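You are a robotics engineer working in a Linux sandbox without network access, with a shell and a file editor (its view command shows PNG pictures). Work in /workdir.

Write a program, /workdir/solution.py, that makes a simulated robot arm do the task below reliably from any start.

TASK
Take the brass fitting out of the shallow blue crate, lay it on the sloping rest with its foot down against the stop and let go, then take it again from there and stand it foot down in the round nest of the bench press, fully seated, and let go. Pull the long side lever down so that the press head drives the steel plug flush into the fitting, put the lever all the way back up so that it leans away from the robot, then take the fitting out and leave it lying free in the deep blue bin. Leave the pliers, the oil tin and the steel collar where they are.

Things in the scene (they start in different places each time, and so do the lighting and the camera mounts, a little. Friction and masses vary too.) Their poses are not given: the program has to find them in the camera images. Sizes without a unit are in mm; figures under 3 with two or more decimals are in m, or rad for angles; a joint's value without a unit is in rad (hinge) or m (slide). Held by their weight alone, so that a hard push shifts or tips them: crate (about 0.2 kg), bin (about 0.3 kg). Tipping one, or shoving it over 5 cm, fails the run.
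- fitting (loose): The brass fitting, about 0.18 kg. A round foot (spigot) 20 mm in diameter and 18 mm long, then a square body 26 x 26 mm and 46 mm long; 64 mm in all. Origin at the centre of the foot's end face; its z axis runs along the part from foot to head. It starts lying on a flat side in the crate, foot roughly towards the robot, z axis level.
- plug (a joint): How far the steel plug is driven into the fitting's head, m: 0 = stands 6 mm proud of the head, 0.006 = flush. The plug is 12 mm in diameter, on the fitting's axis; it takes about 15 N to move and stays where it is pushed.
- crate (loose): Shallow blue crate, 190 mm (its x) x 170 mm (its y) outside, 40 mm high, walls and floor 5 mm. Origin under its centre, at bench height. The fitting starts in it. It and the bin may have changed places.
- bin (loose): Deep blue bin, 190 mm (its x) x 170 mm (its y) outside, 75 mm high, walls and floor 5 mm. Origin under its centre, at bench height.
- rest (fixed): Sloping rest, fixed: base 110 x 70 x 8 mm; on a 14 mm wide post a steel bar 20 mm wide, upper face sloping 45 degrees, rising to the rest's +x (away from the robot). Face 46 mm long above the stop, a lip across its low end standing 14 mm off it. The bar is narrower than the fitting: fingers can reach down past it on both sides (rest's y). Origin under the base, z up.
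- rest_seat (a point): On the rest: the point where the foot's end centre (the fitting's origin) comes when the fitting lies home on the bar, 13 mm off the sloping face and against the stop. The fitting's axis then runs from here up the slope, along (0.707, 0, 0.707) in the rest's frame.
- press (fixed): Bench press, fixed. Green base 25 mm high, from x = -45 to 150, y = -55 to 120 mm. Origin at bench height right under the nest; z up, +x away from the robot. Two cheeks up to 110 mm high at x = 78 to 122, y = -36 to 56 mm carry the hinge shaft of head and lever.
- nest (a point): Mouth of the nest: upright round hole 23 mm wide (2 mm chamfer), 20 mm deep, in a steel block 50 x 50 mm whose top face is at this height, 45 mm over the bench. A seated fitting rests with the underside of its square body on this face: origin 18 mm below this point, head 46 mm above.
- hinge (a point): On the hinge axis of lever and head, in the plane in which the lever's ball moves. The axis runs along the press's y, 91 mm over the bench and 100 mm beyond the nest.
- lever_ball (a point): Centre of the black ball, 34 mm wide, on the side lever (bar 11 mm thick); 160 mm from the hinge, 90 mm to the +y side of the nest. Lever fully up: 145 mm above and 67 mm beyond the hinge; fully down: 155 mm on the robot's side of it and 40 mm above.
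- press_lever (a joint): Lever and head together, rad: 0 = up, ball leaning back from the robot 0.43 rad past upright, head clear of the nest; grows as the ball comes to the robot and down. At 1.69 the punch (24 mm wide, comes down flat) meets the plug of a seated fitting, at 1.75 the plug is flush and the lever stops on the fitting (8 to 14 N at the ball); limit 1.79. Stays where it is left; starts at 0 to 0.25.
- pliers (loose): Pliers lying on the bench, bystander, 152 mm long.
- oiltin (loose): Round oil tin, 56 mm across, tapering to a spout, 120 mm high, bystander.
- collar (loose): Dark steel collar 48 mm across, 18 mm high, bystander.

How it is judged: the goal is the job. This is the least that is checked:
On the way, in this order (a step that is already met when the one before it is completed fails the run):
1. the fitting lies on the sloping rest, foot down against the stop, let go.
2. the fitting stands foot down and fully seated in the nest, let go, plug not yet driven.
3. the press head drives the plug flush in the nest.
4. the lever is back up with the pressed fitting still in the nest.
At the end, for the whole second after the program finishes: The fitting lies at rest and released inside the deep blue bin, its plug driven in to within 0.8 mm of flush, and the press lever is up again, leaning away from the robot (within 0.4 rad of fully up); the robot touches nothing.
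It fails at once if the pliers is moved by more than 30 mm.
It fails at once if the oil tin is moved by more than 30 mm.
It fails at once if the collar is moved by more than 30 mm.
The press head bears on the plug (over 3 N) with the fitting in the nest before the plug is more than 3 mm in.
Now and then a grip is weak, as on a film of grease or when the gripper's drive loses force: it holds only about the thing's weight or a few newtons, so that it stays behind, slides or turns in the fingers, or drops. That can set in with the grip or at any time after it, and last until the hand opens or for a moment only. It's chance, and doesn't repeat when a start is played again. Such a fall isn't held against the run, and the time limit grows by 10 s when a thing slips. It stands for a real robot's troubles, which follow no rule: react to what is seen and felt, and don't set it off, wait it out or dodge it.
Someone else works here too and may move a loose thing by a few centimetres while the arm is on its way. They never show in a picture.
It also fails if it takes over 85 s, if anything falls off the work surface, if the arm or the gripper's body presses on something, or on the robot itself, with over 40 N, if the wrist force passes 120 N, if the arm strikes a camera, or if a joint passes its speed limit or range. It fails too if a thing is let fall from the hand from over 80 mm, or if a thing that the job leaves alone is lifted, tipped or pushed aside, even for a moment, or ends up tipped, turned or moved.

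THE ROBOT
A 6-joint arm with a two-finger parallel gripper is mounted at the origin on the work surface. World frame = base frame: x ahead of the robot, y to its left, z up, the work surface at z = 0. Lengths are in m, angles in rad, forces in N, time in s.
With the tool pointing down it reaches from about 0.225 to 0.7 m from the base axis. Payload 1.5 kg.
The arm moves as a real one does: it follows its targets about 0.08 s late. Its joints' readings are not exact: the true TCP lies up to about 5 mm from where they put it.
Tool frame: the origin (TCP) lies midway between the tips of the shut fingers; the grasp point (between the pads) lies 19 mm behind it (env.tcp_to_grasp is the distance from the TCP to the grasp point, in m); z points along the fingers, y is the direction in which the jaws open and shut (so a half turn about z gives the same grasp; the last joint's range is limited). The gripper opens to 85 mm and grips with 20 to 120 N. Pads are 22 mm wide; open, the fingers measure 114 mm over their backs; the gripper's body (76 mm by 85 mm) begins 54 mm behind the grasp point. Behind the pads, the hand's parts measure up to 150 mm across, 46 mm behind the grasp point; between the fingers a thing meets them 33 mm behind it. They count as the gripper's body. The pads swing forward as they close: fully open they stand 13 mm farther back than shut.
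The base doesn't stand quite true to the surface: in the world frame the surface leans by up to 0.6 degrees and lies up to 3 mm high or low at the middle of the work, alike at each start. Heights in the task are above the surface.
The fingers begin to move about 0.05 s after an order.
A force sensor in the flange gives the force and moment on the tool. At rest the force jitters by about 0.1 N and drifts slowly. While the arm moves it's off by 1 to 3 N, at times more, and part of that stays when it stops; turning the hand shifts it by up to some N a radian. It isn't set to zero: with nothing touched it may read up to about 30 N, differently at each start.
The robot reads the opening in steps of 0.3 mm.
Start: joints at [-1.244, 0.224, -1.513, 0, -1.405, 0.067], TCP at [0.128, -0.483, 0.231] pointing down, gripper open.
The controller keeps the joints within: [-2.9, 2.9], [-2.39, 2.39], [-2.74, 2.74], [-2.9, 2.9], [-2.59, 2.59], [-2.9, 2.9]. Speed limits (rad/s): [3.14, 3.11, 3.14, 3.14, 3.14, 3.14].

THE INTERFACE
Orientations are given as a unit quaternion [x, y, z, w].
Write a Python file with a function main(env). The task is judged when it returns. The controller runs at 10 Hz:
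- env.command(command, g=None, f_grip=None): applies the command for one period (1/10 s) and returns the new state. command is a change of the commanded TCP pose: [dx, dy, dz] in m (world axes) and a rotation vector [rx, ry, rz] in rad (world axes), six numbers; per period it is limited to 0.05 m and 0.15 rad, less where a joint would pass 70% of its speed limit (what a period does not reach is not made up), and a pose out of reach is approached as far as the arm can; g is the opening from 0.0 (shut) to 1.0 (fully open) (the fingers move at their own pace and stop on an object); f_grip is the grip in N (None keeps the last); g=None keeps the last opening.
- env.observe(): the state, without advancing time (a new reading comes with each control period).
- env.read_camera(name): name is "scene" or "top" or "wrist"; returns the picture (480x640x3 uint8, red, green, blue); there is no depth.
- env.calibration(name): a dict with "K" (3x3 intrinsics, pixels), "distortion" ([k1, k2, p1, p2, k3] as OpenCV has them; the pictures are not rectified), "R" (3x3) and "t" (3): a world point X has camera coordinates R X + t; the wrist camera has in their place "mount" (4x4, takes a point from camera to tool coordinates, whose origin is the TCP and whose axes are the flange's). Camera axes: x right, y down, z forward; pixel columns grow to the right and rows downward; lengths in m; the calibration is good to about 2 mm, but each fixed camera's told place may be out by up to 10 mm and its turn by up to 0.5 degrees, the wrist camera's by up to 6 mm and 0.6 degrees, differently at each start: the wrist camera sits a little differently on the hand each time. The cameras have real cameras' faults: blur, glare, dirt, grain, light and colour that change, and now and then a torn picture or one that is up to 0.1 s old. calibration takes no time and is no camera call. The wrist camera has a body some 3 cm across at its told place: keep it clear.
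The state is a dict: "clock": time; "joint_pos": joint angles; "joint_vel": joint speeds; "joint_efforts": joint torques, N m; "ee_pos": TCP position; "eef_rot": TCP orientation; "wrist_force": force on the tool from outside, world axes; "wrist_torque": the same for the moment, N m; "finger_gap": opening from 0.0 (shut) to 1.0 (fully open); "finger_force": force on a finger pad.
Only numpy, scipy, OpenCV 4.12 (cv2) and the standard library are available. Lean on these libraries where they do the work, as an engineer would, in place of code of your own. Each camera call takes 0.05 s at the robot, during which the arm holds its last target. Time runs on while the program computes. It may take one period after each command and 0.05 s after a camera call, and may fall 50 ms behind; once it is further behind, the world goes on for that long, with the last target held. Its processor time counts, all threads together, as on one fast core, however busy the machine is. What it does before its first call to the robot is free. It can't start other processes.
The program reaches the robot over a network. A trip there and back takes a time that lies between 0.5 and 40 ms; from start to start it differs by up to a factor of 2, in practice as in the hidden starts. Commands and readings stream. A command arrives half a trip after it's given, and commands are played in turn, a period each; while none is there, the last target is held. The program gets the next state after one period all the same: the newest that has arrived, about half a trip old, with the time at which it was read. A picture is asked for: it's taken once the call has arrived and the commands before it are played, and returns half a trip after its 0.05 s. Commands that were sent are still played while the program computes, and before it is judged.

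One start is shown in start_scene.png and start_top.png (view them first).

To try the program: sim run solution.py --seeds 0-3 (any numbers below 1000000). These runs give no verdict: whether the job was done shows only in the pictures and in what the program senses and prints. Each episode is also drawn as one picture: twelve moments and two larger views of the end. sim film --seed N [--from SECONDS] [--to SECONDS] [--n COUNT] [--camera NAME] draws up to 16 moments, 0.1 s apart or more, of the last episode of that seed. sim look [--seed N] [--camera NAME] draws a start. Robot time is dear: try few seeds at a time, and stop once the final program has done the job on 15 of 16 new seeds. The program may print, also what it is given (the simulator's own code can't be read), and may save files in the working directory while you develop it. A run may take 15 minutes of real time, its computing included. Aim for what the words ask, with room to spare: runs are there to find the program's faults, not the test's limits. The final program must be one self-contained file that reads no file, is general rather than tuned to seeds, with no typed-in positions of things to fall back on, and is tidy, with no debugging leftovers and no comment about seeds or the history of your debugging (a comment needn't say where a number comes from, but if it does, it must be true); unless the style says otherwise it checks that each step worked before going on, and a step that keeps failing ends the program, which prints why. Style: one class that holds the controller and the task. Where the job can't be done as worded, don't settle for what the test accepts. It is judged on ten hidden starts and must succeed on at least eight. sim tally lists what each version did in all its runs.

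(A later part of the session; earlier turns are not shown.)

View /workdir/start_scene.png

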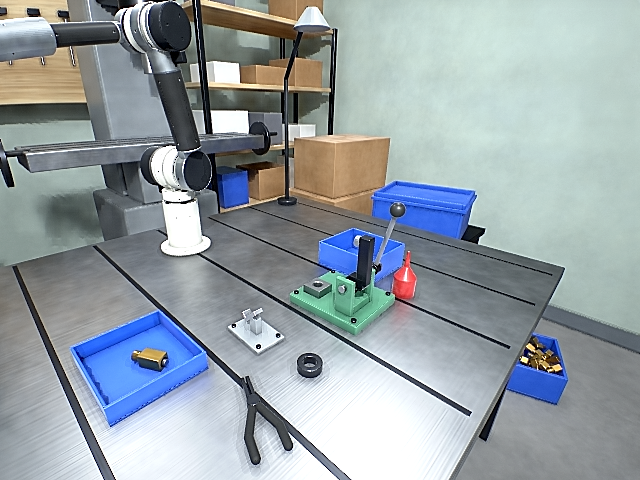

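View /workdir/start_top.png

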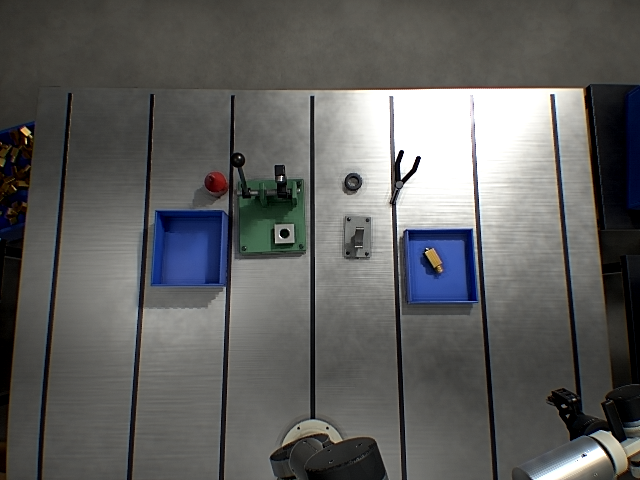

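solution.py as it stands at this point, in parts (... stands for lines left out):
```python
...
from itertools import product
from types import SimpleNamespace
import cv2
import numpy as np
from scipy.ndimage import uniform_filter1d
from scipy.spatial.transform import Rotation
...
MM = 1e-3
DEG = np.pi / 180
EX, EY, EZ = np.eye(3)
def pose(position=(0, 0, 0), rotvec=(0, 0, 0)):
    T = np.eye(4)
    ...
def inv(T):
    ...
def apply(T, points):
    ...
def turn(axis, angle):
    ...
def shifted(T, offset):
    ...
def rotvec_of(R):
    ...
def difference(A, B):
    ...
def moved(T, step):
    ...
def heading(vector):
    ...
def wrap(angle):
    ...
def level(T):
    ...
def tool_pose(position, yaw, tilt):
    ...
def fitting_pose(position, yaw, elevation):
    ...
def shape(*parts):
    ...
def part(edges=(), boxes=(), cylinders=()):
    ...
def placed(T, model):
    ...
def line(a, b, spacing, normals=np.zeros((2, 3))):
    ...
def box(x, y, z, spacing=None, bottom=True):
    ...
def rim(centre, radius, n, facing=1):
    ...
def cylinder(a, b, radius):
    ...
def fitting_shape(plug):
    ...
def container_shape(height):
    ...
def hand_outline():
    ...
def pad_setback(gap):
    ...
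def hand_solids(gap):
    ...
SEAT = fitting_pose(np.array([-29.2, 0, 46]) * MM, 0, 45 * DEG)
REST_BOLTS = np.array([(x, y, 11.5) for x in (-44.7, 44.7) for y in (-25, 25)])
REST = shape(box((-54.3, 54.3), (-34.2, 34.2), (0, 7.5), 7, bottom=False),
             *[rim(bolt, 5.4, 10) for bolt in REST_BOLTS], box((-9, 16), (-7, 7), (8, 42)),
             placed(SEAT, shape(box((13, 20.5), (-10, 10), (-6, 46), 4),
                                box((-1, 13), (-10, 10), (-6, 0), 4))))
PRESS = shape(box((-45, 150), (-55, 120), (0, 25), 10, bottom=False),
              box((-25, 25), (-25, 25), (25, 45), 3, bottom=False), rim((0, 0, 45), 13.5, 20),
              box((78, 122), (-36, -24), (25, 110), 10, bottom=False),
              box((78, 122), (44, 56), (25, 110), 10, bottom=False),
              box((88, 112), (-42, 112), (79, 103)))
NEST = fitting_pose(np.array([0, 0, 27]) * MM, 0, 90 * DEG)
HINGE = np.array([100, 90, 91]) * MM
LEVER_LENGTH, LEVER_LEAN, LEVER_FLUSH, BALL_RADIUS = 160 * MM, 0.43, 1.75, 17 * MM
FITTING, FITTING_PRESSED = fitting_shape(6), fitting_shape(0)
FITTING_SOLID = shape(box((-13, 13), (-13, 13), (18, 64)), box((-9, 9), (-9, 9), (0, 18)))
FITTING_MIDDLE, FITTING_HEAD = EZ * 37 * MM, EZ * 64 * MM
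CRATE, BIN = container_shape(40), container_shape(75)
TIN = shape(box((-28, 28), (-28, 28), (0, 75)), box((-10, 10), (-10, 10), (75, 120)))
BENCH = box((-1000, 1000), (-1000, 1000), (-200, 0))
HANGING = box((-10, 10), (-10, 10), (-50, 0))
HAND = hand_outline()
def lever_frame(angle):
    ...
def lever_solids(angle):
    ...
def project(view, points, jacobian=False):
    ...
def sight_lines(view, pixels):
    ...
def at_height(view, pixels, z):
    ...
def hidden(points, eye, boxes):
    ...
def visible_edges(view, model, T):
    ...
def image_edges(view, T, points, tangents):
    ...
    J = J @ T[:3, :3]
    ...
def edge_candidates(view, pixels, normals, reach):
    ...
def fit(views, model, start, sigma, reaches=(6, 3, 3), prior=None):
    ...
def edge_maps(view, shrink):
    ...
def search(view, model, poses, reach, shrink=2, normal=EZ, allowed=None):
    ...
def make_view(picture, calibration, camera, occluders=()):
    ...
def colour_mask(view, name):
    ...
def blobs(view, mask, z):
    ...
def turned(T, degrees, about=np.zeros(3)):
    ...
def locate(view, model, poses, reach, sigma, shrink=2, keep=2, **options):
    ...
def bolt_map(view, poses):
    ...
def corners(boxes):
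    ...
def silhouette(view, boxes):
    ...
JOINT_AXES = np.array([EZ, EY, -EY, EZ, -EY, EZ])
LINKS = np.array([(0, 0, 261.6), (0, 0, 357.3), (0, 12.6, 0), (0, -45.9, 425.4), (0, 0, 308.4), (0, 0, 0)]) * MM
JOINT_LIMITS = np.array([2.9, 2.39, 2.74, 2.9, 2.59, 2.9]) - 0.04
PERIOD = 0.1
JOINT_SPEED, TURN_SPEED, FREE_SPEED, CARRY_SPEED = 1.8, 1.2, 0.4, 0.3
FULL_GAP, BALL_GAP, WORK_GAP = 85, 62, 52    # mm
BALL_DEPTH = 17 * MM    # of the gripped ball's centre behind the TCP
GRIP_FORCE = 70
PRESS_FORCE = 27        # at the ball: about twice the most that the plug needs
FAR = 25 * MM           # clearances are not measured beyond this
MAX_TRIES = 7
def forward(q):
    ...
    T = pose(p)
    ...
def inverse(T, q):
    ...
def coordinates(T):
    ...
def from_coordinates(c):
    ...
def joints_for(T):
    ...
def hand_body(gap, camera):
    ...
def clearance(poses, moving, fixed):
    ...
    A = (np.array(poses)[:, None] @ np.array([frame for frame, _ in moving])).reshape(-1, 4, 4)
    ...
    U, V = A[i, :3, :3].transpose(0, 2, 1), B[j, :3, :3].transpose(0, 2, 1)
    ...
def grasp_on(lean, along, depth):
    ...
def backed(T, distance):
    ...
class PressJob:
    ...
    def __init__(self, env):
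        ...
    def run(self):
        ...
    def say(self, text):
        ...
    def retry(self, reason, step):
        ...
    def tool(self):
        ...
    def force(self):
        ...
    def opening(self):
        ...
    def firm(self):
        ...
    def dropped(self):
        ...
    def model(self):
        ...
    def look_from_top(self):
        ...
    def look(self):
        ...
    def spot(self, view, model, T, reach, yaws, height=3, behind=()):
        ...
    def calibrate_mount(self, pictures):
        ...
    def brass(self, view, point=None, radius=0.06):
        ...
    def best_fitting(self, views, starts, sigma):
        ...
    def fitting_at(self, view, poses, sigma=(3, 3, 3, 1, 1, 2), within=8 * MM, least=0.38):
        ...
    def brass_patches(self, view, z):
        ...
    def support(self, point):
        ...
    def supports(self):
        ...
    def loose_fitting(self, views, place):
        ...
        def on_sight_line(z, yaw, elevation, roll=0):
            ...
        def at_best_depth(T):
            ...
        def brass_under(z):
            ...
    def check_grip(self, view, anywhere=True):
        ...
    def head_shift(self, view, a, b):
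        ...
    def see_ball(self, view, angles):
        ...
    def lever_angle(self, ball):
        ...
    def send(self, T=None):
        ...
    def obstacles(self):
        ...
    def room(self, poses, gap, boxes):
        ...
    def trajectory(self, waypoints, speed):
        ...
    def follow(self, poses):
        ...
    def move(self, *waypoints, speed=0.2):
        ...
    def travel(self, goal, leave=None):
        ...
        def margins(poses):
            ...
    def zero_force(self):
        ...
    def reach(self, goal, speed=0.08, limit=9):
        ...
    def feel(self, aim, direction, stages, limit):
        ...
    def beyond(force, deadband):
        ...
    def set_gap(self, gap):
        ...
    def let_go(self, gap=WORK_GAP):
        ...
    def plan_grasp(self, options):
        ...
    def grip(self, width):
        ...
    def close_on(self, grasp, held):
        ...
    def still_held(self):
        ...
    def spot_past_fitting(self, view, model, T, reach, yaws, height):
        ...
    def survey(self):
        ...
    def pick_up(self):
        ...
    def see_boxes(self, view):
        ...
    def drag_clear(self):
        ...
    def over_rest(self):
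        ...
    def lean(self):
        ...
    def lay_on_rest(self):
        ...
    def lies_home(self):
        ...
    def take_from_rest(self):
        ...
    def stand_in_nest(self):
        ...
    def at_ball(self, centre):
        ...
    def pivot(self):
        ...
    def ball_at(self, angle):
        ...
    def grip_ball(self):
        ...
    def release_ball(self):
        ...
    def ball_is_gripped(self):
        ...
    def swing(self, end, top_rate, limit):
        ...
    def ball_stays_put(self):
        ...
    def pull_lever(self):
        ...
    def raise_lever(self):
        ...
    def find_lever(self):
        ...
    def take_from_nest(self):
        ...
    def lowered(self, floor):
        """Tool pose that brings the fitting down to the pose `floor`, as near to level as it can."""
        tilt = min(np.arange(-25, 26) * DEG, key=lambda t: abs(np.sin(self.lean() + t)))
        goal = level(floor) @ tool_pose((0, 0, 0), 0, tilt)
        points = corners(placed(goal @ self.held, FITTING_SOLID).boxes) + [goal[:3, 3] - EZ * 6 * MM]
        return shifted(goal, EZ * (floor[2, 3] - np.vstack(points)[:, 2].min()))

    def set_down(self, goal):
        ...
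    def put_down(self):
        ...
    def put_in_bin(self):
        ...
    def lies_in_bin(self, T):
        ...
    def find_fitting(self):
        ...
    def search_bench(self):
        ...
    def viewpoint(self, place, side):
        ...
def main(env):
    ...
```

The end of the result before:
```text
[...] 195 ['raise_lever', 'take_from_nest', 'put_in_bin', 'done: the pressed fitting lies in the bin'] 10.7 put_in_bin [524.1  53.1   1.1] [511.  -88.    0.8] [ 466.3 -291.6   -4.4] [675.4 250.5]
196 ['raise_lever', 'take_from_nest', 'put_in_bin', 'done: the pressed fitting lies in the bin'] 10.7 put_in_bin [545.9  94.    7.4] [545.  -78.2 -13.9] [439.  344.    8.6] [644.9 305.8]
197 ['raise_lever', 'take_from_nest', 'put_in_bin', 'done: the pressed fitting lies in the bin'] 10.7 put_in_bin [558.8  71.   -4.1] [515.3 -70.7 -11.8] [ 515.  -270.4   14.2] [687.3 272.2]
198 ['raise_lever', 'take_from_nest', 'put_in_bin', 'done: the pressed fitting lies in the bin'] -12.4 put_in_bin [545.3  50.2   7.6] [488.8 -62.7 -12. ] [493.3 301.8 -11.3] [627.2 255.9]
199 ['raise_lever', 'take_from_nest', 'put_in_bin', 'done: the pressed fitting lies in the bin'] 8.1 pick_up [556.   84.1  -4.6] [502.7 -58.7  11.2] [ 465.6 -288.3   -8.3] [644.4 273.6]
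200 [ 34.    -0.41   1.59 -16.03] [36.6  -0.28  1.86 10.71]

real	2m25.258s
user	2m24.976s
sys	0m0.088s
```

```bash
cd /workdir; python3 - <<'E'
exec(open('dev/ed.py').read())
sub('''        """Tool pose that brings the fitting down to the pose `floor`, as near to level as it can."""
        tilt = min(np.arange(-25, 26) * DEG''','''        """Tool pose that brings the fitting down to the pose `floor`, as near to level as it can
        while the wrist camera stays higher than the oil tin."""
        tilt = min(np.arange(-12, 26) * DEG''')
save()
E
sed -i 's/!=9 or/!=10 or/' dev/fake.py; python3 dev/fake.py 70 | tail; sed -n '540,1420p' solution.py | head -450
```

```bash
cd /workdir; sed -n '988,1420p' solution.py; awk 'length>120' solution.py | wc -l
```

```text
0 [33.8  -0.4   1.65  5.27] [36.4  -0.28  1.85 11.12]
    return inv(upright) @ tool_pose((along * upright[:3, 2] - depth * EZ) * MM, 0, 0)


def backed(T, distance):
    """The tool pose drawn back along the fingers."""
    return T @ pose(-EZ * distance)


class PressJob:
    """The controller and the task. Each step does its part, checks it and returns the next step."""

    def __init__(self, env):
        self.env = env
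        self.calibration = {name: env.calibration(name) for name in ("top", "wrist")}
        self.mount = np.array(self.calibration["wrist"]["mount"])
        self.state = env.observe()
        self.target = self.tool            # the pose last commanded
        self.gap = FULL_GAP                # the opening last commanded
        self.force_zero = np.zeros(3)
        self.press = self.rest = self.crate = self.bin = self.tin = None
        self.fitting = None                # where the fitting was last seen or let go
        self.held = None                   # its pose in the tool frame while it is held
        self.lever = 0.125
        self.hinge_error = np.zeros(3)     # of the press's pose, as seen at the raised ball
        self.ball_give = None              # while the ball is gripped: yield in the lever's frame
        self.missed_picks = 0
        self.rested = self.pressed = False

    def run(self):
        tries, step = {}, self.survey
        try:
            while step is not None:
                name = step.__name__
                tries[name] = tries.get(name, 0) + 1
                if tries[name] > MAX_TRIES:
                    raise RuntimeError(f"step '{name}' keeps failing")
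                self.say(name)
                step = step()
            self.say("done: the pressed fitting lies in the bin")
        except RuntimeError as reason:
            self.say(f"giving up: {reason}")

    def say(self, text):
        print(f"{self.state['clock']:5.1f} s  {text}")

    def retry(self, reason, step):
        self.say(f"  {reason}")
        return step

    # ------------------------------------------------------------ sensing

    @property
    def tool(self):
        return pose(self.state["ee_pos"], Rotation.from_quat(self.state["eef_rot"]).as_rotvec())

    @property
    def force(self):
        return self.state["wrist_force"] - self.force_zero

    @property
    def opening(self):
        return self.state["finger_gap"] * FULL_GAP

    @property
    def firm(self):
        return self.state["finger_force"] > GRIP_FORCE / 3

    @property
    def dropped(self):
        return self.held is not None and self.opening < 8

    @property
    def model(self):
        return FITTING_PRESSED if self.pressed else FITTING

    def look_from_top(self):
        calibration = self.calibration["top"]
        to_camera = pose(calibration["t"], rotvec_of(np.array(calibration["R"])))
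        picture = np.median([self.env.read_camera("top") for _ in range(3)], axis=0)
        return make_view(picture, calibration, inv(to_camera))

    def look(self):
        """A wrist picture, taken once the arm is still."""
        for _ in range(8):
            if np.abs(self.state["joint_vel"]).max() < 0.025:
                break
            self.send()
        picture = self.env.read_camera("wrist")
        self.state = self.env.observe()
        return make_view(picture, self.calibration["wrist"], self.tool @ self.mount,
                         placed(self.tool, hand_solids(self.opening)).boxes)

    def spot(self, view, model, T, reach, yaws, height=3, behind=()):
        """Find a thing that stands on the bench near pose T. Returns its pose and the score."""
        occluders = view.occluders
        view.occluders = occluders + list(behind)
        found = locate(view, model, turned(level(T), yaws), reach, (8, 8, height, 0.3, 0.3, 4), keep=3)
        view.occluders = occluders
        return found

    def calibrate_mount(self, pictures):
        """Correct the wrist camera's mount from how it sees the open fingers."""
        told, sigma = np.array(self.calibration["wrist"]["mount"]), (5, 5, 5, 0.4, 0.4, 0.4)
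        views = [SimpleNamespace(**{**vars(view), "camera": told, "occluders": []}) for view in pictures]
        depths = [pose(told[:3, 2] * d * MM) for d in (-6, -3, 0, 3, 6)]
        starts = [search(view, HAND, depths, 30, normal=told[:3, 2])[0][1] for view in views]
        T, score = max((fit(views, HAND, start, sigma, prior=np.eye(4)) for start in starts), key=lambda r: r[1])
        if score > 0.4:
            for view in pictures:
                view.camera = view.camera @ inv(self.mount) @ inv(T) @ told
            self.mount = inv(T) @ told
        return score > 0.4

    def brass(self, view, point=None, radius=0.06):
        """Brass-coloured pixels clear of the hand; only those near the point if one is given."""
        if view.brass is None:
            view.brass = colour_mask(view, "brass") * (1 - silhouette(view, view.occluders))
        if point is None:
            return view.brass
        size = view.K[0, 0] * radius / np.linalg.norm(point - view.camera[:3, 3])
        centre = np.rint(project(view, point)[0]).astype(int)
        return view.brass * cv2.circle(np.zeros_like(view.brass), centre, int(size), 1, -1)

    def best_fitting(self, views, starts, sigma):
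        """Fit the fitting from each start, and rate the results by their edges and, less so because
        glare can wash it out, by the brass they cover. Returns the best pose and its rating."""
        best = (starts[0], 0.0)
        for start in starts:
            T, score = fit(views, self.model, start, sigma, (5, 3, 3))
            if score <= best[1]:
                continue
            around = covered = area = 1
            for view in views:
                mask = self.brass(view, apply(T, FITTING_MIDDLE))
                inside = silhouette(view, placed(T, FITTING_SOLID).boxes)
                around += cv2.countNonZero(mask)
                covered += cv2.countNonZero(cv2.dilate(inside, np.ones((7, 7))) * mask)
                area += cv2.countNonZero(inside)
            score *= min(1, len(visible_edges(views[0], self.model, T)[0]) / 50)
            score *= 0.7 + 0.3 * min(1, 1.1 * covered / around) * min(1, 16 * covered / area)
            if score > best[1]:
                best = (T, score)
        return best

    def fitting_at(self, view, poses, sigma=(3, 3, 3, 1, 1, 2), within=8 * MM, least=0.38):
        """Look for the fitting near one of the poses. Returns its pose as seen, or None."""
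        middle = apply(poses[0], FITTING_MIDDLE)
        reach = 4 + view.K[0, 0] * within / np.linalg.norm(middle - view.camera[:3, 3])
        starts = [T for _, T in search(view, self.model, poses, int(reach))[:4]] + poses[:1]
        T, score = self.best_fitting([view], starts, sigma)
        return T if score > least and np.linalg.norm(apply(T, FITTING_MIDDLE) - middle) < within else None

    def brass_patches(self, view, z):
        mask = cv2.morphologyEx(self.brass(view), cv2.MORPH_CLOSE, np.ones((15, 15)))
        return [b.centre for b in blobs(view, mask, z) if 80 < b.area < 4500]

    def support(self, point):
        """Height of what lies under a point."""
        height = self.press[2, 3]
        for frame, half in self.supports():
            if (np.abs(apply(inv(frame), point))[:2] < half[:2]).all():
                height = max(height, frame[2, 3] + half[2])
        return height

    def supports(self):
        return (placed(self.press, PRESS).boxes[:2] + placed(self.rest, REST).boxes[:1]
                + placed(self.crate, CRATE).boxes[-1:] + placed(self.bin, BIN).boxes[-1:])

    def loose_fitting(self, views, place):
        """The fitting's pose, in any attitude, from two views of the brass seen at `place` in the
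        first. The attitudes it is likely to have get a small head start. Returns pose and rating."""
        first, second = views
        pixel, eye = project(first, place), first.camera[:3, 3]

        def on_sight_line(z, yaw, elevation, roll=0):
            middle = at_height(first, pixel, z)[0]
            return fitting_pose(middle, yaw * DEG, elevation * DEG) @ turn(EZ, roll * DEG) @ pose(-FITTING_MIDDLE)

        def at_best_depth(T):
            ray = apply(T, FITTING_MIDDLE) - eye
            ray /= np.linalg.norm(ray)
            return search(second, self.model, [shifted(T, ray * d * MM) for d in range(-24, 25, 8)], 2)[0][1]

        def brass_under(z):
            return self.brass(second, at_height(first, pixel, z)[0], 0.02).sum()

        floor = self.support(at_height(first, pixel, self.support(place) + 0.02)[0])
        lying = search(first, self.model, [on_sight_line(floor + 0.013, yaw, 0) for yaw in range(0, 360, 10)], 30)
        homes = [self.rest @ SEAT] + turned(self.press @ NEST, range(0, 90, 15))
        homes = [T for T in homes if np.linalg.norm(project(first, apply(T, FITTING_MIDDLE)) - pixel) < 50]
        likely = lying[:4] + (search(first, self.model, homes, 12)[:2] if homes else [])
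        T, score = self.best_fitting(views, [T for _, T in likely], (3, 3, 3, 3, 1.5, 2))
        if score > 0.62:
            return T, score
        heights = np.arange(0.012, 0.09, 0.006)
        weights = np.array([brass_under(z) for z in heights], float) + 1
        z = np.average(heights, weights=(weights / weights.max()) ** 12)
        attitudes = [*product((-90, -65, -45, 45, 65, 90), (0,)), *product((-25, 0, 25), (-30, 0, 30))]
        poses = [on_sight_line(z, yaw, *attitude) for yaw in range(0, 360, 18) for attitude in attitudes]
        starts = [at_best_depth(P) for _, P in search(first, self.model, poses, 24)[:12]]
        other, rating = self.best_fitting(views, starts + [T], (8, 8, 8, 12, 12, 12))
        other, rating = self.best_fitting(views, [other], (8, 8, 8, 12, 12, 12))
        return (other, rating) if rating > score + 0.04 else (T, score)

    def check_grip(self, view, anywhere=True):
        """Measure the fitting's pose between the pads: where it was or, if need be, `anywhere`
        it may have slid or turned to. False if it is not seen there."""
        tool, expected = self.tool, self.tool @ self.held
        starts = [expected, search(view, self.model, [expected], (4, 16), normal=tool[:3, 2])[0][1]]
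        T, score = self.best_fitting([view], starts, (3, 0.6, 3, 0.3, 0.3, 0.3))
        if anywhere and (score < 0.5 or self.head_shift(view, inv(tool) @ T, self.held) > 4):
            poses = [tool @ inv(grasp_on(self.lean() / DEG + angle, 42, depth))
                     for angle in range(-16, 113, 8) for depth in (-8, 2, 12, 22)]
            starts = [T] + [P for _, P in search(view, self.model, poses, (4, 70), normal=tool[:3, 2])[:10]]
            other, rating = self.best_fitting([view], starts, (6, 0.6, 6, 0.3, 10, 0.3))
            if rating > score + 0.06:
                T, score = other, rating
        if score > 0.25:
            self.held = inv(tool) @ T
            self.held[1, 3] = 0
        return score > 0.25

    def head_shift(self, view, a, b):
        """Pixels, along the pads, between the fitting's head at two poses in the hand."""
        return np.ptp(project(view, [apply(self.tool @ T, FITTING_HEAD) for T in (a, b)])[:, 1])

    def see_ball(self, view, angles):
        """Find the lever's ball and from it the lever's angle. Returns the ball's centre or None."""
        centres = [apply(self.press @ lever_frame(a), EZ * LEVER_LENGTH) + self.hinge_error for a in angles]
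        sight = view.camera[:3, 3] - np.mean(centres, axis=0)
        distance = np.linalg.norm(sight)
        facing = rotvec_of(Rotation.align_vectors(sight, EZ)[0].as_matrix())
        outline = rim((0, 0, 0), BALL_RADIUS / MM / np.sqrt(1 - (BALL_RADIUS / distance) ** 2), 48)
        T, score = locate(view, outline, [pose(c, facing) for c in centres], 16, (5, 5, 3, 0.1, 0.1, 0.1),
                          normal=sight / distance)
        if score < 0.5:
            return None
        self.lever = self.lever_angle(T[:3, 3])
        return T[:3, 3]

    def lever_angle(self, ball):
        x, _, z = apply(inv(self.press), ball) - HINGE
        return LEVER_LEAN - np.arctan2(x, z)

    # ------------------------------------------------------------ moving

    def send(self, T=None):
        """One period, towards the pose T or holding the last one."""
        step = np.zeros(6) if T is None else difference(self.target, T)
        step /= max(1, np.linalg.norm(step[:3]) / 0.049, np.linalg.norm(step[3:]) / 0.148)
        self.target = moved(self.target, step)
        self.state = self.env.command(step, self.gap / FULL_GAP, GRIP_FORCE)

    def obstacles(self):
        things = [(self.press, PRESS), (self.press, lever_solids(self.lever)), (self.rest, REST),
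                  (self.crate, CRATE), (self.bin, BIN), (self.tin, TIN), (self.press, BENCH)]
        return [b for T, model in things if T is not None for b in placed(T, model).boxes]

    def room(self, poses, gap, boxes):
        """Least clearance of the hand, and of what it holds, at any of the poses."""
        moving = hand_body(gap, self.mount).boxes
        if self.held is not None:
            moving += placed(self.held, FITTING_SOLID).boxes
        return clearance(poses, moving, boxes)

    def trajectory(self, waypoints, speed):
        """Smooth poses, one a period, through the waypoints; None if the arm cannot follow."""
        knots = [coordinates(T) for T in [self.target, *waypoints]]
        path, times, q = [knots[0]], [0.0], self.state["joint_pos"]
        for a, b in zip(knots, knots[1:]):
            duration = max(np.linalg.norm((b - a)[:3]) / speed, np.linalg.norm((b - a)[3:]) / TURN_SPEED, 1e-3)
            n = int(np.ceil(duration / 0.15))
            for c in np.linspace(a, b, n + 1)[1:]:
                q, before = inverse(from_coordinates(c), q), q
                if q is None:
                    return None
                path.append(c)
                times.append(times[-1] + max(duration / n, np.abs(q - before).max() / JOINT_SPEED))
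        fine = np.arange(-0.2, times[-1] + 0.3, PERIOD / 5)
        samples = np.array([np.interp(fine, times, column) for column in np.transpose(path)]).T
        samples = uniform_filter1d(uniform_filter1d(samples, 15, 0, mode="nearest"), 7, 0, mode="nearest")
        return [from_coordinates(c) for c in samples[7::5]][:-1] + [waypoints[-1]]

    def follow(self, poses):
        """Play the poses; stop early, with False, if a carried fitting leaves the fingers."""
        if poses is None:
            raise RuntimeError("the arm cannot reach where it has to go")
        for T in poses:
            self.send(T)
            if self.dropped:
                return False
        return True

    def move(self, *waypoints, speed=0.2):
        return self.follow(self.trajectory(waypoints, speed))

    def travel(self, goal, leave=None):
        """Go to the goal by the shortest route that clears everything, first through `leave`."""
        start, first = (self.target, []) if leave is None else (leave, [leave])
        boxes, gap = self.obstacles(), max(self.gap, self.opening)

        def margins(poses):
            """Room for the hand, and for a fitting that swings down between the pads."""
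            if self.held is None:
                return np.array([self.room(poses, gap, boxes), FAR])
            grips = [pose(backed(T, self.env.tcp_to_grasp)[:3, 3]) for T in poses]
            return np.array([self.room(poses, gap, boxes), clearance(grips, HANGING.boxes, boxes)])

        needed = np.minimum(15 * MM, margins([start, goal]) - 2 * MM)
        routes = [[]]
        for up, back in product((0, 0.03, 0.07, 0.12, 0.2), (0, 0.05, 0.1, 0.16)):
            a, b = (shifted(T, EZ * up - EX * back) for T in (start, goal))
            routes += [[from_coordinates((coordinates(a) + coordinates(b)) / 2)], [a], [b], [a, b]]
        routes = [np.array([coordinates(T) for T in (start, *route, goal)]) for route in routes]
        routes.sort(key=lambda knots: np.linalg.norm(np.diff(knots[:, :3], axis=0), axis=1).sum())
        for knots in routes:
            rough = [from_coordinates(a + (b - a) * u) for a, b in zip(knots, knots[1:]) for u in (0.3, 0.65, 1)]
            if (margins(rough) < needed).any():
                continue
            poses = self.trajectory(first + [from_coordinates(c) for c in knots[1:]],
                                    FREE_SPEED if self.held is None else CARRY_SPEED)
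            if poses is not None and (margins(poses[5 * len(first):] + [goal]) >= needed - 3 * MM).all():
                return self.follow(poses)
        raise RuntimeError("no clear route for the arm")

    def zero_force(self):
        self.force_zero = np.array(self.state["wrist_force"])

    def reach(self, goal, speed=0.08, limit=9):
        """Go straight to the goal and take out the arm's lag. False if something is in the way."""
        self.zero_force()
        poses = self.trajectory([goal], speed)
        if poses is None:
            return False
        for T in poses + [None] * 6:
            if T is None:
                error = difference(self.tool, goal)[:3]
                if np.linalg.norm(error) < 0.8 * MM:
                    break
                still = np.abs(self.state["joint_vel"]).max() < 0.04
                T = shifted(self.target, error * 0.5 * still)
            self.send(T)
            if np.linalg.norm(self.force) > limit:
                self.send(self.tool)
                return False
        return True

    def feel(self, aim, direction, stages, limit):
        """Creep along the line through `aim`, giving way to sideways forces, until the force against
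        the motion reaches the limit. `stages` lists (up to where, mm past `aim`; speed, mm/s).
        Returns how many mm past `aim` it stopped."""
        aim = aim.copy()
        for _ in range(80):
            lag = aim - self.tool[:3, 3]
            past, against = -lag @ direction / MM, -self.force @ direction
            speed = next((v for end, v in stages if past < end), None)
            if against > limit or speed is None or self.dropped:
                break
            give = self.beyond(self.force + against * direction, 2.5) * 0.05 * MM
            aim += give
            steer = give if give.any() else 0.15 * (lag + past * MM * direction)
            self.send(shifted(self.target, direction * speed * MM * PERIOD + steer))
        self.send(shifted(self.target, direction * (difference(self.target, self.tool)[:3] @ direction)))
        return past

    @staticmethod
    def beyond(force, deadband):
        return force * max(0, 1 - deadband / (np.linalg.norm(force) + 1e-9))

    def set_gap(self, gap):
        """Move the fingers and wait until they are there or have stopped."""
        self.gap = gap
        for i in range(15):
            before = self.opening
            self.send()
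            if abs(self.opening - gap) < 3 or (i > 1 and abs(self.opening - before) < 0.4):
                break

    def let_go(self, gap=WORK_GAP):
        if self.held is not None:
            self.fitting = self.tool @ self.held
        self.held = None
        self.set_gap(gap)

    # ------------------------------------------------------------ grasping

    def plan_grasp(self, options):
        """Choose among (cost, lean, along, depth) options, the fitting's four faces and ways to
        squeeze in beside a wall. Returns the tool pose, the opening and the fitting's pose in the
        tool frame, or None if the hand has no room."""
        boxes, ranked = self.obstacles(), []
        for (cost, *option), quarter in product(options, range(4)):
            grasp = grasp_on(*option)
            T = self.fitting @ turn(EZ, quarter * np.pi / 2) @ grasp
            if T[2, 2] > -np.cos(40 * DEG):
                continue
            c = coordinates(T)
            twist = c[3] - heading(c)
            excess = twist - np.clip(twist, -2.75, 2.75)
            T = moved(T, np.r_[0, 0, 0, -EZ * excess])
            cost += abs(twist) + 10 * abs(excess) + 10 * abs(c[5])
            if np.linalg.norm(difference(self.target, backed(T, 0.055)) * [1, 1, 1, 0.2, 0.2, 0.2]) < 0.01:
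                cost -= 6
            for extra, gap, aside in ((0, WORK_GAP, 0), (2, 38, 0), (5, 38, 3.5), (5, 38, -3.5)):
                ranked.append((cost + extra, T @ pose(EY * aside * MM), gap, inv(grasp), T))
        least, best = np.inf, None
        for cost, T, gap, held, centred in sorted(ranked, key=lambda r: r[0]):
            if cost >= least:
                break
            room = min(self.room([T, backed(T, 0.027), backed(T, 0.055)], gap, boxes), self.room([centred], 26, boxes))
            cost += 4 * max(0, 3 - room / MM)
            if room > 0 and cost < least and all(joints_for(P) is not None for P in (T, backed(T, 0.055))):
                least, best = cost, (T, gap, held)
        return best

    def grip(self, width):
        """Close the fingers. True if they hold something about `width` mm wide, and firmly."""
        self.set_gap(0)
        return -4.5 < self.opening - width < 3 and self.firm

    def close_on(self, grasp, held):
        """Reach from above the fitting to the grasp and grip. False if that did not work."""
        above, gap = self.target, self.gap
        if self.reach(grasp) and self.grip(26):
            self.held = held
            if self.check_grip(self.look(), anywhere=False) and self.firm:
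                return True
            self.held = None
        self.set_gap(gap)
        self.move(above)
        return False

    def still_held(self):
        """Look at the grip. Returns the view unless the fingers have shut on nothing."""
        for _ in range(2):
            view = self.look()
            if self.dropped:
                self.fitting, self.held = self.tool @ self.held, None
                return None
            if self.check_grip(view):
                break
        return view

    def spot_past_fitting(self, view, model, T, reach, yaws, height):
        """Find a thing while the fitting is held; keep the pose T if the picture is no good."""
        found, score = self.spot(view, model, T, reach, yaws, height, placed(self.tool @ self.held, FITTING_SOLID).boxes)
        return found if score > 0.45 else T

    # ------------------------------------------------------------ the steps
```

```text
    # ------------------------------------------------------------ the steps

    def survey(self):
        """Find everything from above, then the rest and the press more exactly from the wrist."""
        first, top = self.look(), self.look_from_top()
        green, blue = blobs(top, colour_mask(top, "green"), 0.025), blobs(top, colour_mask(top, "blue"), 0.05)[:2]
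        if not green or len(blue) < 2:
            return self.retry("the press or a box is not to be seen", self.survey)
        flat, middle = (10, 10, 1, 0.1, 0.1, 4), np.array([52.5, 32.5, 25]) * MM
        self.press, _ = locate(top, PRESS, turned(pose(green[0].centre - middle), range(-24, 25, 4), middle),
                               32, flat, shrink=1)
        brass = colour_mask(top, "brass")
        insides = [brass * silhouette(top, placed(pose(b.centre), box((-65, 65), (-65, 65), (-30, -29))).boxes)
                   for b in blue]
        crate = int(np.argmax([inside.sum() for inside in insides]))
        self.crate, self.bin = (
            locate(top, model, turned(pose(b.centre * [1, 1, 0]), range(-32, 33, 4)), 20, flat, shrink=1)[0]
            for b, model in ((blue[crate], CRATE), (blue[1 - crate], BIN)))
        seen = blobs(top, insides[crate], 0.025)
        if not seen:
            return self.retry("no fitting in either box", self.survey)
        lying = fitting_pose(seen[0].centre - [FITTING_MIDDLE[2], 0, 0.007], 0, 0)
        self.fitting = search(top, FITTING, turned(lying, range(-60, 61, 6), FITTING_MIDDLE), 5, 1)[0][1]
        red = blobs(top, colour_mask(top, "red"), 0.04)
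        self.tin = pose(red[0].centre * [1, 1, 0]) if red else None

        free = 1 - cv2.dilate(silhouette(top, self.obstacles()[:-1]), np.ones((25, 25)))
        poses = turned(pose(self.press[:3, 3] * EX), range(-24, 25, 4))
        likely = bolt_map(top, poses) * free
        for _ in range(3):
            self.rest = search(top, REST, poses, (170, 80), 1, allowed=likely)[0][1]
            between = 0.6 * self.rest[:3, 3] + 0.4 * self.press[:3, 3]
            self.travel(tool_pose(between * [1, 1, 0] + [-0.03, 0, 0.18], 0, 15 * DEG))
            view = self.look()
            if not self.calibrate_mount([first, view]):
                return self.retry("the wrist camera does not see the fingers", self.survey)
            press, press_score = self.spot(view, PRESS, self.press, 50, range(-8, 9, 2))
            error = press[:3, 3] - self.press[:3, 3]
            rest, rest_score = self.spot(view, REST, shifted(self.rest, error), 30, range(-9, 10, 3), height=1.5)
            if min(press_score, rest_score) > 0.4:
                self.press, self.rest = press, rest
                self.crate, self.bin, self.fitting = (shifted(T, error) for T in (self.crate, self.bin, self.fitting))
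                self.tin = None if self.tin is None else shifted(self.tin, error)
                return self.pick_up
            cv2.circle(likely, np.rint(project(top, self.rest[:3, 3])[0]).astype(int), 12, 0, -1)
        raise RuntimeError("the wrist camera finds no rest or no press")

    def pick_up(self):
        """Take the loose fitting from the crate, or from wherever it has fallen."""
        leans = {14: 0, 22: 1, 8: 2, 32: 3, 45: 4, 63: 5}
        leans.update({lean: 6 if self.pressed else 20 for lean in (0, -20, -63, -90, 90, 120, 150, 166, 180)})
        options = [(cost + extra, lean, along, depth) for lean, cost in leans.items()
                   for extra, along, depth in ((0, 42, 6), (3, 50, 6), (4, 32, 6), (5, 46, 0), (7, 56, 3))]
        above = None
        for _ in range(4):
            plan = self.plan_grasp(options)
            if plan is None:
                return self.retry("no room for the fingers", self.drag_clear)
            grasp, self.gap, held = plan
            if above is not None:
                change = difference(above, backed(grasp, 0.055))
                if np.linalg.norm(change[:3]) < 15 * MM and np.linalg.norm(change[3:]) < 12 * DEG:
                    break
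            above = backed(grasp, 0.055)
            self.travel(above)
            view = self.look()
            poses = turned(self.fitting, sorted(range(-42, 43, 6), key=abs), FITTING_MIDDLE)
            T = self.fitting_at(view, poses, (3, 3, 3, 2, 1.5, 2), within=0.06)
            if T is None:
                return self.retry("the fitting is not where it was", self.find_fitting)
            self.fitting = T
            self.see_boxes(view)
        else:
            return self.retry("the fitting keeps shifting", self.find_fitting)
        if np.linalg.norm(change[:2]) > 2 * MM or np.linalg.norm(change[3:]) > 3 * DEG:
            self.move(backed(grasp, 0.05))
        if not self.close_on(grasp, held):
            self.missed_picks += 1
            return self.retry("no grip on the fitting", self.pick_up if self.missed_picks % 3 else self.drag_clear)
        return self.put_in_bin if self.pressed else self.lay_on_rest

    def see_boxes(self, view):
        """Bring the pose of a box that the fitting lies in or near up to date."""
        for name, model in (("crate", CRATE), ("bin", BIN)):
            T = getattr(self, name)
            if np.linalg.norm(apply(self.fitting, FITTING_MIDDLE) - T[:3, 3]) < 0.18:
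                T, score = self.spot(view, model, T, 100, range(-12, 13, 4), height=1)
                if score > 0.55:
                    setattr(self, name, T)

    def drag_clear(self):
        """Put the shut fingertips on a fitting that lies against a wall and draw it away."""
        boxes, top = self.obstacles(), apply(self.fitting, FITTING_MIDDLE) + EZ * 13 * MM
        lifted = shifted(self.fitting, EZ * 4 * MM)
        ways = [np.array([np.cos(a), np.sin(a), 0]) for a in np.arange(12) * 30 * DEG]
        way = max(ways, key=lambda w: sum(clearance([shifted(lifted, w * d + EZ * 0.01)], FITTING_SOLID.boxes,
                                                    [b for b in boxes if b[0][2, 3] + b[1][2] > top[2] - 0.012])
                                          for d in (0.008, 0.02)))
        poses = [tool_pose(top + way * 2 * MM, heading(way * s), -s * tilt * DEG) for tilt in (5, 15, 25) for s in (1, -1)]
        poses = [T for T in poses if self.room([T, backed(T, 0.025), backed(T, 0.05)], 0, boxes) > 0
                 and joints_for(T) is not None and abs(coordinates(T)[3] - heading(top)) < 2.2]
        if not poses:
            raise RuntimeError("the fitting lies where the hand cannot get at it")
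        self.gap = 0
        self.travel(backed(poses[0], 0.04))
        if self.reach(shifted(poses[0], EZ * 6 * MM)):
            self.zero_force()
            self.feel(poses[0][:3, 3], -EZ, [(4, 7)], 3)
            for _ in range(14):
                self.send(shifted(self.target, way * 2 * MM + EZ * np.clip(self.force[2] - 6, -10, 25) * 0.03 * MM))
            self.fitting = shifted(self.fitting, way * 0.025)
        self.move(backed(self.target, 0.04))
        return self.pick_up

    def over_rest(self):
        """The fitting's pose at the seat, as near as the hand's tilt allows; None if too far off."""
        tilt = 45 * DEG - self.lean()
        excess = tilt - np.clip(tilt, -28 * DEG, 32 * DEG)
        return self.rest @ SEAT @ turn(EY, excess) if -18 * DEG < excess < 12 * DEG else None

    def lean(self):
        """By how much the held fitting's axis rises when the hand is upright."""
        return np.arctan2(-self.held[2, 2], self.held[0, 2])

    def lay_on_rest(self):
        lift = shifted(self.target, EZ * 0.06)
        for _ in range(3):
            T = self.over_rest()
            if T is None:
                return self.retry("it is held at the wrong angle for the rest", self.put_down)
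            self.travel(shifted(T @ inv(self.held), self.rest[:3, :3] @ [-0.035, 0, 0.04]), lift)
            lean, view, lift = self.lean(), self.still_held(), None
            if view is None:
                return self.retry("lost the fitting", self.find_fitting)
            if abs(self.lean() - lean) < 10 * DEG and self.over_rest() is not None:
                break
        else:
            return self.retry("it keeps turning in the fingers", self.put_down)
        self.rest = self.spot_past_fitting(view, REST, self.rest, 12, (0,), 1.5)
        T, seat = self.over_rest(), self.rest @ SEAT
        into_bar, down_bar = seat[:3, 0], -seat[:3, 2]
        sag = max(apply(inv(seat) @ T, [(0.013, 0, 0.018), (0.013, 0, 0.046)])[:, 0]) - 0.013
        on_bar = shifted(T @ inv(self.held), -into_bar * sag - down_bar * 6 * MM)
        if self.reach(shifted(on_bar, -into_bar * 5 * MM)):
            self.zero_force()
            self.feel(on_bar[:3, 3], into_bar, [(5, 7)], 2.5)
            self.feel(self.tool[:3, 3] - into_bar * 0.7 * MM, down_bar, [(11, 8)], 5)
        self.let_go()
        if self.lies_home():
            return self.take_from_rest
        return self.retry("the fitting does not lie home on the rest", self.find_fitting)

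    def lies_home(self):
        """Look from above: does the fitting lie on the bar with its foot at the stop?"""
        seat = self.rest @ SEAT
        self.travel(shifted(seat @ grasp_on(14, 42, 6), EZ * 0.04), shifted(self.target, EZ * 0.03))
        for _ in range(2):
            view = self.look()
            T = self.fitting_at(view, [seat], (0.7, 3, 4, 2, 1, 2))
            if T is None:
                continue
            rest, score = self.spot(view, REST, self.rest, 8, (0,), 1, placed(T, FITTING_SOLID).boxes)
            error = apply(inv(rest if score > 0.45 else self.rest), T[:3, 3]) - SEAT[:3, 3]
            if abs(error[0]) < 2.5 * MM and abs(error[1]) < 5 * MM:
                self.fitting, self.rested = T, True
                return True
        return False

    def take_from_rest(self):
        grasp = grasp_on(63, 49, 17)
        self.gap = WORK_GAP
        self.travel(backed(self.fitting @ grasp, 0.045))
        T = self.fitting_at(self.look(), [self.fitting], (3, 3, 2, 1, 0.5, 2))
        if T is None:
            return self.retry("the fitting is not on the rest", self.find_fitting)
        seat = self.rest @ SEAT
        aligned = shifted(seat, apply(T, FITTING_HEAD) - apply(seat, FITTING_HEAD))
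        if not self.close_on(aligned @ grasp, inv(grasp)):
            return self.retry("no grip on the fitting", self.take_from_rest)
        return self.stand_in_nest if self.rested else self.lay_on_rest

    def stand_in_nest(self):
        """Seen from its head end the fitting's tilt cannot be measured, only trusted from the rest:
        if it has moved in the fingers since, it goes back there."""
        as_gripped = self.held
        self.travel(shifted(self.press @ NEST @ inv(self.held), self.press[:3, :3] @ [-0.035, 0, 0.048]),
                    shifted(self.target, EZ * 0.03))
        for dx, dy in ((0, 0), (3, 0), (-3, 0), (0, 3), (0, -3)):
            view = self.still_held()
            if view is None:
                return self.retry("lost the fitting", self.find_fitting)
            turned_by = np.linalg.norm(difference(as_gripped, self.held)[3:])
            if self.head_shift(view, as_gripped, self.held) > 3 or turned_by > 4 * DEG:
                return self.retry("the fitting has moved in the fingers", self.lay_on_rest)
            if dx == dy == 0:
                self.press = self.spot_past_fitting(view, PRESS, self.press, 14, (0,), 3)
            nest, up = self.press @ NEST, self.press[:3, 2]
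            seated = nest @ pose((dx * MM, dy * MM, 0)) @ inv(self.held)
            self.reach(shifted(seated, up * 0.04), speed=0.15)
            self.zero_force()
            if self.feel(seated[:3, 3], -up, [(-26, 28), (-13, 12), (-7, 20), (5, 8)], 7) > -8:
                break
            self.move(shifted(self.target, up * 0.02))
        else:
            return self.retry("the foot does not go into the nest", self.lay_on_rest)
        self.let_go()
        self.move(backed(self.target, 0.035))
        for _ in range(2):
            if self.fitting_at(self.look(), turned(nest, (0, -10, 10)), least=0.48) is not None:
                self.fitting = nest
                return self.pull_lever
        return self.retry("the fitting does not stand in the nest", self.find_fitting)

    def at_ball(self, centre):
        """Tool pose with the ball between the pads, which then act as its pivot."""
        return backed(tool_pose(centre, heading(self.press[:3, 0]), 20 * DEG), -BALL_DEPTH)

    @property
    def pivot(self):
        return backed(self.tool, BALL_DEPTH)[:3, 3]

    def ball_at(self, angle):
        fade = np.clip(1 - angle / LEVER_FLUSH, 0, 1)
        return apply(self.press @ lever_frame(angle), EZ * LEVER_LENGTH) + fade * self.hinge_error

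    def grip_ball(self):
        self.gap = BALL_GAP
        for _ in range(2):
            expected = self.lever
            self.travel(backed(self.at_ball(self.ball_at(expected)), 0.065))
            centre = self.see_ball(self.look(), expected + np.arange(-0.2, 0.21, 0.04))
            if centre is None:
                self.find_lever()
            elif abs(self.lever - expected) < 0.16:
                break
        else:
            return False
        if self.lever < 0.5:
            self.hinge_error = centre - apply(self.press @ lever_frame(self.lever), EZ * LEVER_LENGTH)
        if abs(self.lever - expected) > 0.04:
            self.move(backed(self.at_ball(centre), 0.045))
        if self.reach(self.at_ball(centre), speed=0.12) and self.grip(34):
            self.ball_give = (centre - self.ball_at(self.lever)) @ (self.press @ lever_frame(self.lever))[:3, :3]
            return True
        self.release_ball()
        return False

    def release_ball(self):
        self.ball_give = None
        self.set_gap(BALL_GAP)
        self.move(backed(self.target, 0.045))

    def ball_is_gripped(self):
        return self.opening > 28 and self.firm

    def swing(self, end, top_rate, limit):
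        """Swing the gripped ball on its arc towards an angle, at up to `top_rate` rad a period, giving
        way to forces across the arc. True if a force of `limit` against the motion stops it."""
        sense, rate = np.sign(end - self.lever), 0.0
        while sense * (end - self.lever) > 0 and self.ball_is_gripped():
            force = self.force @ (self.press @ lever_frame(self.lever))[:3, :3]
            if sense * force[0] > limit:
                return True
            self.ball_give += self.beyond(force * [0, 1, 1], 4) * 0.035 * MM
            rate = min(rate + 0.01, top_rate, 0.008 + 0.3 * abs(end - self.lever))
            self.lever += sense * rate
            give = (self.press @ lever_frame(self.lever))[:3, :3] @ self.ball_give
            self.send(self.at_ball(self.ball_at(self.lever) + give))
        return False

    def ball_stays_put(self):
        """Does the ball still sit in the middle of the pads?"""
        view, angle = self.look(), self.lever
        centre = self.see_ball(view, angle + np.array([-0.1, -0.05, 0]))
        self.lever = angle
        return self.ball_is_gripped() and (centre is None or np.linalg.norm(centre - self.pivot) < 8 * MM)

    def pull_lever(self):
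        if not self.grip_ball():
            return self.retry("no grip on the ball", self.pull_lever)
        near = LEVER_FLUSH - 0.12
        blocked = self.lever < near and self.swing(near, 0.075, 40)
        if not blocked and self.ball_stays_put():
            blocked = self.swing(LEVER_FLUSH + 0.11, 0.007, PRESS_FORCE)
        if blocked:
            self.pressed = self.lever_angle(self.pivot) > LEVER_FLUSH - 0.04
            return self.raise_lever if self.pressed else self.retry("the lever stops too early", self.raise_lever)
        self.release_ball()
        self.find_lever()
        return self.retry("the ball slipped", self.pull_lever)

    def raise_lever(self):
        if self.ball_give is None and not self.grip_ball():
            return self.retry("no grip on the ball", self.raise_lever)
        if self.lever < 0.06 or not self.swing(0.06, 0.075, 40):
            self.swing(-0.07, 0.009, 13)
        self.release_ball()
        self.find_lever()
        if self.lever > 0.07:
            return self.retry("the lever is not all the way up", self.raise_lever)
        return self.take_from_nest if self.pressed else self.find_fitting

    def find_lever(self):
        """Look for the ball from where the hand is, then from above the whole of its arc."""
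        for _ in range(3):
            view = self.look()
            for middle in sorted(np.arange(0.05, 1.8, 0.28), key=lambda a: abs(a - self.lever)):
                if self.see_ball(view, middle + np.arange(-0.15, 0.16, 0.05)) is not None:
                    return
            overview = backed(self.at_ball(self.ball_at(0.8)), 0.13)
            self.move(shifted(self.target, EZ * max(0, overview[2, 3] - self.target[2, 3])), overview, speed=FREE_SPEED)
        raise RuntimeError("the lever's ball is not to be seen")

    def take_from_nest(self):
        options = [(0, 60, 50, 17), (1, 66, 50, 17), (2, 75, 50, 17)]
        self.gap = WORK_GAP
        self.travel(backed(self.press @ NEST @ grasp_on(*options[0][1:]), 0.045))
        T = self.fitting_at(self.look(), turned(self.press @ NEST, range(0, 90, 10)), (3, 3, 1, 0.3, 0.3, 6), least=0.48)
        if T is None:
            return self.retry("the fitting is not in the nest", self.find_fitting)
        self.fitting = T
        plan = self.plan_grasp(options)
        if plan is None:
            raise RuntimeError("no room to take the fitting out of the nest")
        grasp, self.gap, held = plan
        if np.linalg.norm(difference(self.tool, grasp)[3:]) > 5 * DEG:
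            self.move(backed(grasp, 0.04))
        if not self.close_on(grasp, held):
            return self.retry("no grip on the fitting", self.take_from_nest)
        self.move(shifted(self.target, self.press[:3, 2] * 0.026), speed=0.04)
        return self.put_in_bin

    def lowered(self, floor):
        """Tool pose that brings the fitting down to the pose `floor`, as near to level as it can
        while the wrist camera stays higher than the oil tin."""
        tilt = min(np.arange(-12, 26) * DEG, key=lambda t: abs(np.sin(self.lean() + t)))
        goal = level(floor) @ tool_pose((0, 0, 0), 0, tilt)
        points = corners(placed(goal @ self.held, FITTING_SOLID).boxes) + [goal[:3, 3] - EZ * 6 * MM]
        return shifted(goal, EZ * (floor[2, 3] - np.vstack(points)[:, 2].min()))

    def set_down(self, goal):
        if self.reach(shifted(goal, EZ * 7 * MM), speed=0.12):
            self.zero_force()
            self.feel(goal[:3, 3], -EZ, [(3, 10)], 2.5)
        self.let_go(44)
        self.move(shifted(self.target, EZ * 0.09))

    def put_down(self):
        """Lay the fitting on the free bench in front of the rest, to take it again properly."""
        goal = self.lowered(self.rest @ pose(-EX * 0.14, EZ * (1.6 if abs(self.lean()) > 130 * DEG else 0)))
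        self.travel(shifted(goal, EZ * 0.06), shifted(self.target, EZ * 0.03))
        if self.still_held() is not None:
            self.set_down(self.lowered(pose(goal[:3, 3] * [1, 1, 0] + EZ * self.rest[2, 3]) @ turn(EZ, heading(goal[:3, 0]))))
        return self.find_fitting

    def put_in_bin(self):
        self.travel(level(self.bin) @ tool_pose((-0.03, 0, 0.18), 0, 0), shifted(self.target, EZ * 0.04))
        for _ in range(4):
            view = self.still_held()
            if view is None:
                return self.retry("lost the fitting", self.find_fitting)
            self.bin = self.spot_past_fitting(view, BIN, self.bin, 120, range(-15, 16, 3), 2)
            goal = self.lowered(self.bin @ pose(EZ * 5 * MM))
            change = difference(self.tool, shifted(goal, EZ * 0.095))
            if np.linalg.norm(change[:2]) < 8 * MM and np.linalg.norm(change[3:]) < 8 * DEG:
                break
            self.travel(shifted(goal, EZ * 0.095))
        self.set_down(goal)
        lying = fitting_pose(apply(self.bin, EZ * 0.018), heading(self.bin[:3, 0]), 0) @ pose(-FITTING_MIDDLE)
        T = self.fitting_at(self.look(), turned(lying, range(0, 360, 10), FITTING_MIDDLE), within=0.06, least=0.55)
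        return None if T is not None else self.find_fitting

    def lies_in_bin(self, T):
        x, y, z = apply(inv(self.bin), apply(T, FITTING_MIDDLE))
        return abs(x) < 0.09 and abs(y) < 0.08 and z < 0.036

    def find_fitting(self):
        """Find the fitting wherever it is and go on from there."""
        self.move(shifted(self.target, EZ * 0.03))
        self.gap = WORK_GAP
        T = self.search_bench()
        seat, nest = self.rest @ SEAT, self.press @ NEST
        head = apply(T, FITTING_HEAD)
        if self.pressed and self.lies_in_bin(T):
            return None
        if self.rested and np.linalg.norm(head - apply(nest, FITTING_HEAD)) < 9 * MM and T[2, 2] > 0.95:
            return self.take_from_nest if self.pressed else self.pull_lever
        if not self.pressed and np.linalg.norm(head - apply(seat, FITTING_HEAD)) < 10 * MM and T[:3, 2] @ seat[:3, 2] > 0.95:
            if not self.lies_home():
                self.fitting = shifted(seat, head - apply(seat, FITTING_HEAD))
            return self.take_from_rest
        return self.pick_up

    def search_bench(self):
        """Look down on where the fitting was lost; failing that, ask the top camera."""
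        places = [apply(self.fitting, FITTING_MIDDLE)]
        for _ in range(6):
            if not places:
                self.travel(tool_pose((0.15, -0.45, 0.25), -70 * DEG, 0))
                places = self.brass_patches(self.look_from_top(), 0.03)[:3]
                if not places:
                    break
            self.travel(self.viewpoint(places.pop(0), 0.03))
            wide = self.look()
            for place in self.brass_patches(wide, 0.03)[:2]:
                self.travel(self.viewpoint(place, -0.04 * np.sign(wide.camera[1, 3] - place[1])))
                T, score = self.loose_fitting([wide, self.look()], place)
                if score > 0.4:
                    self.fitting = T
                    self.see_boxes(wide)
                    return T
                if score > 0.15:
                    places.append(place)
        raise RuntimeError("the fitting is nowhere to be seen")

    def viewpoint(self, place, side):
        """A pose with room for the hand from which the wrist camera looks down on the place."""
        for height, back in product((0.14, 0.2, 0.26), (0.025, 0.06)):
            T = tool_pose((place[0] - back, place[1] + 0.02 + side, height), 0, 18 * DEG)
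            if self.room([T], self.gap, self.obstacles()) > 15 * MM and joints_for(T) is not None:
                return T
        raise RuntimeError("the fitting is out of reach")


def main(env):
    PressJob(env).run()
5
```

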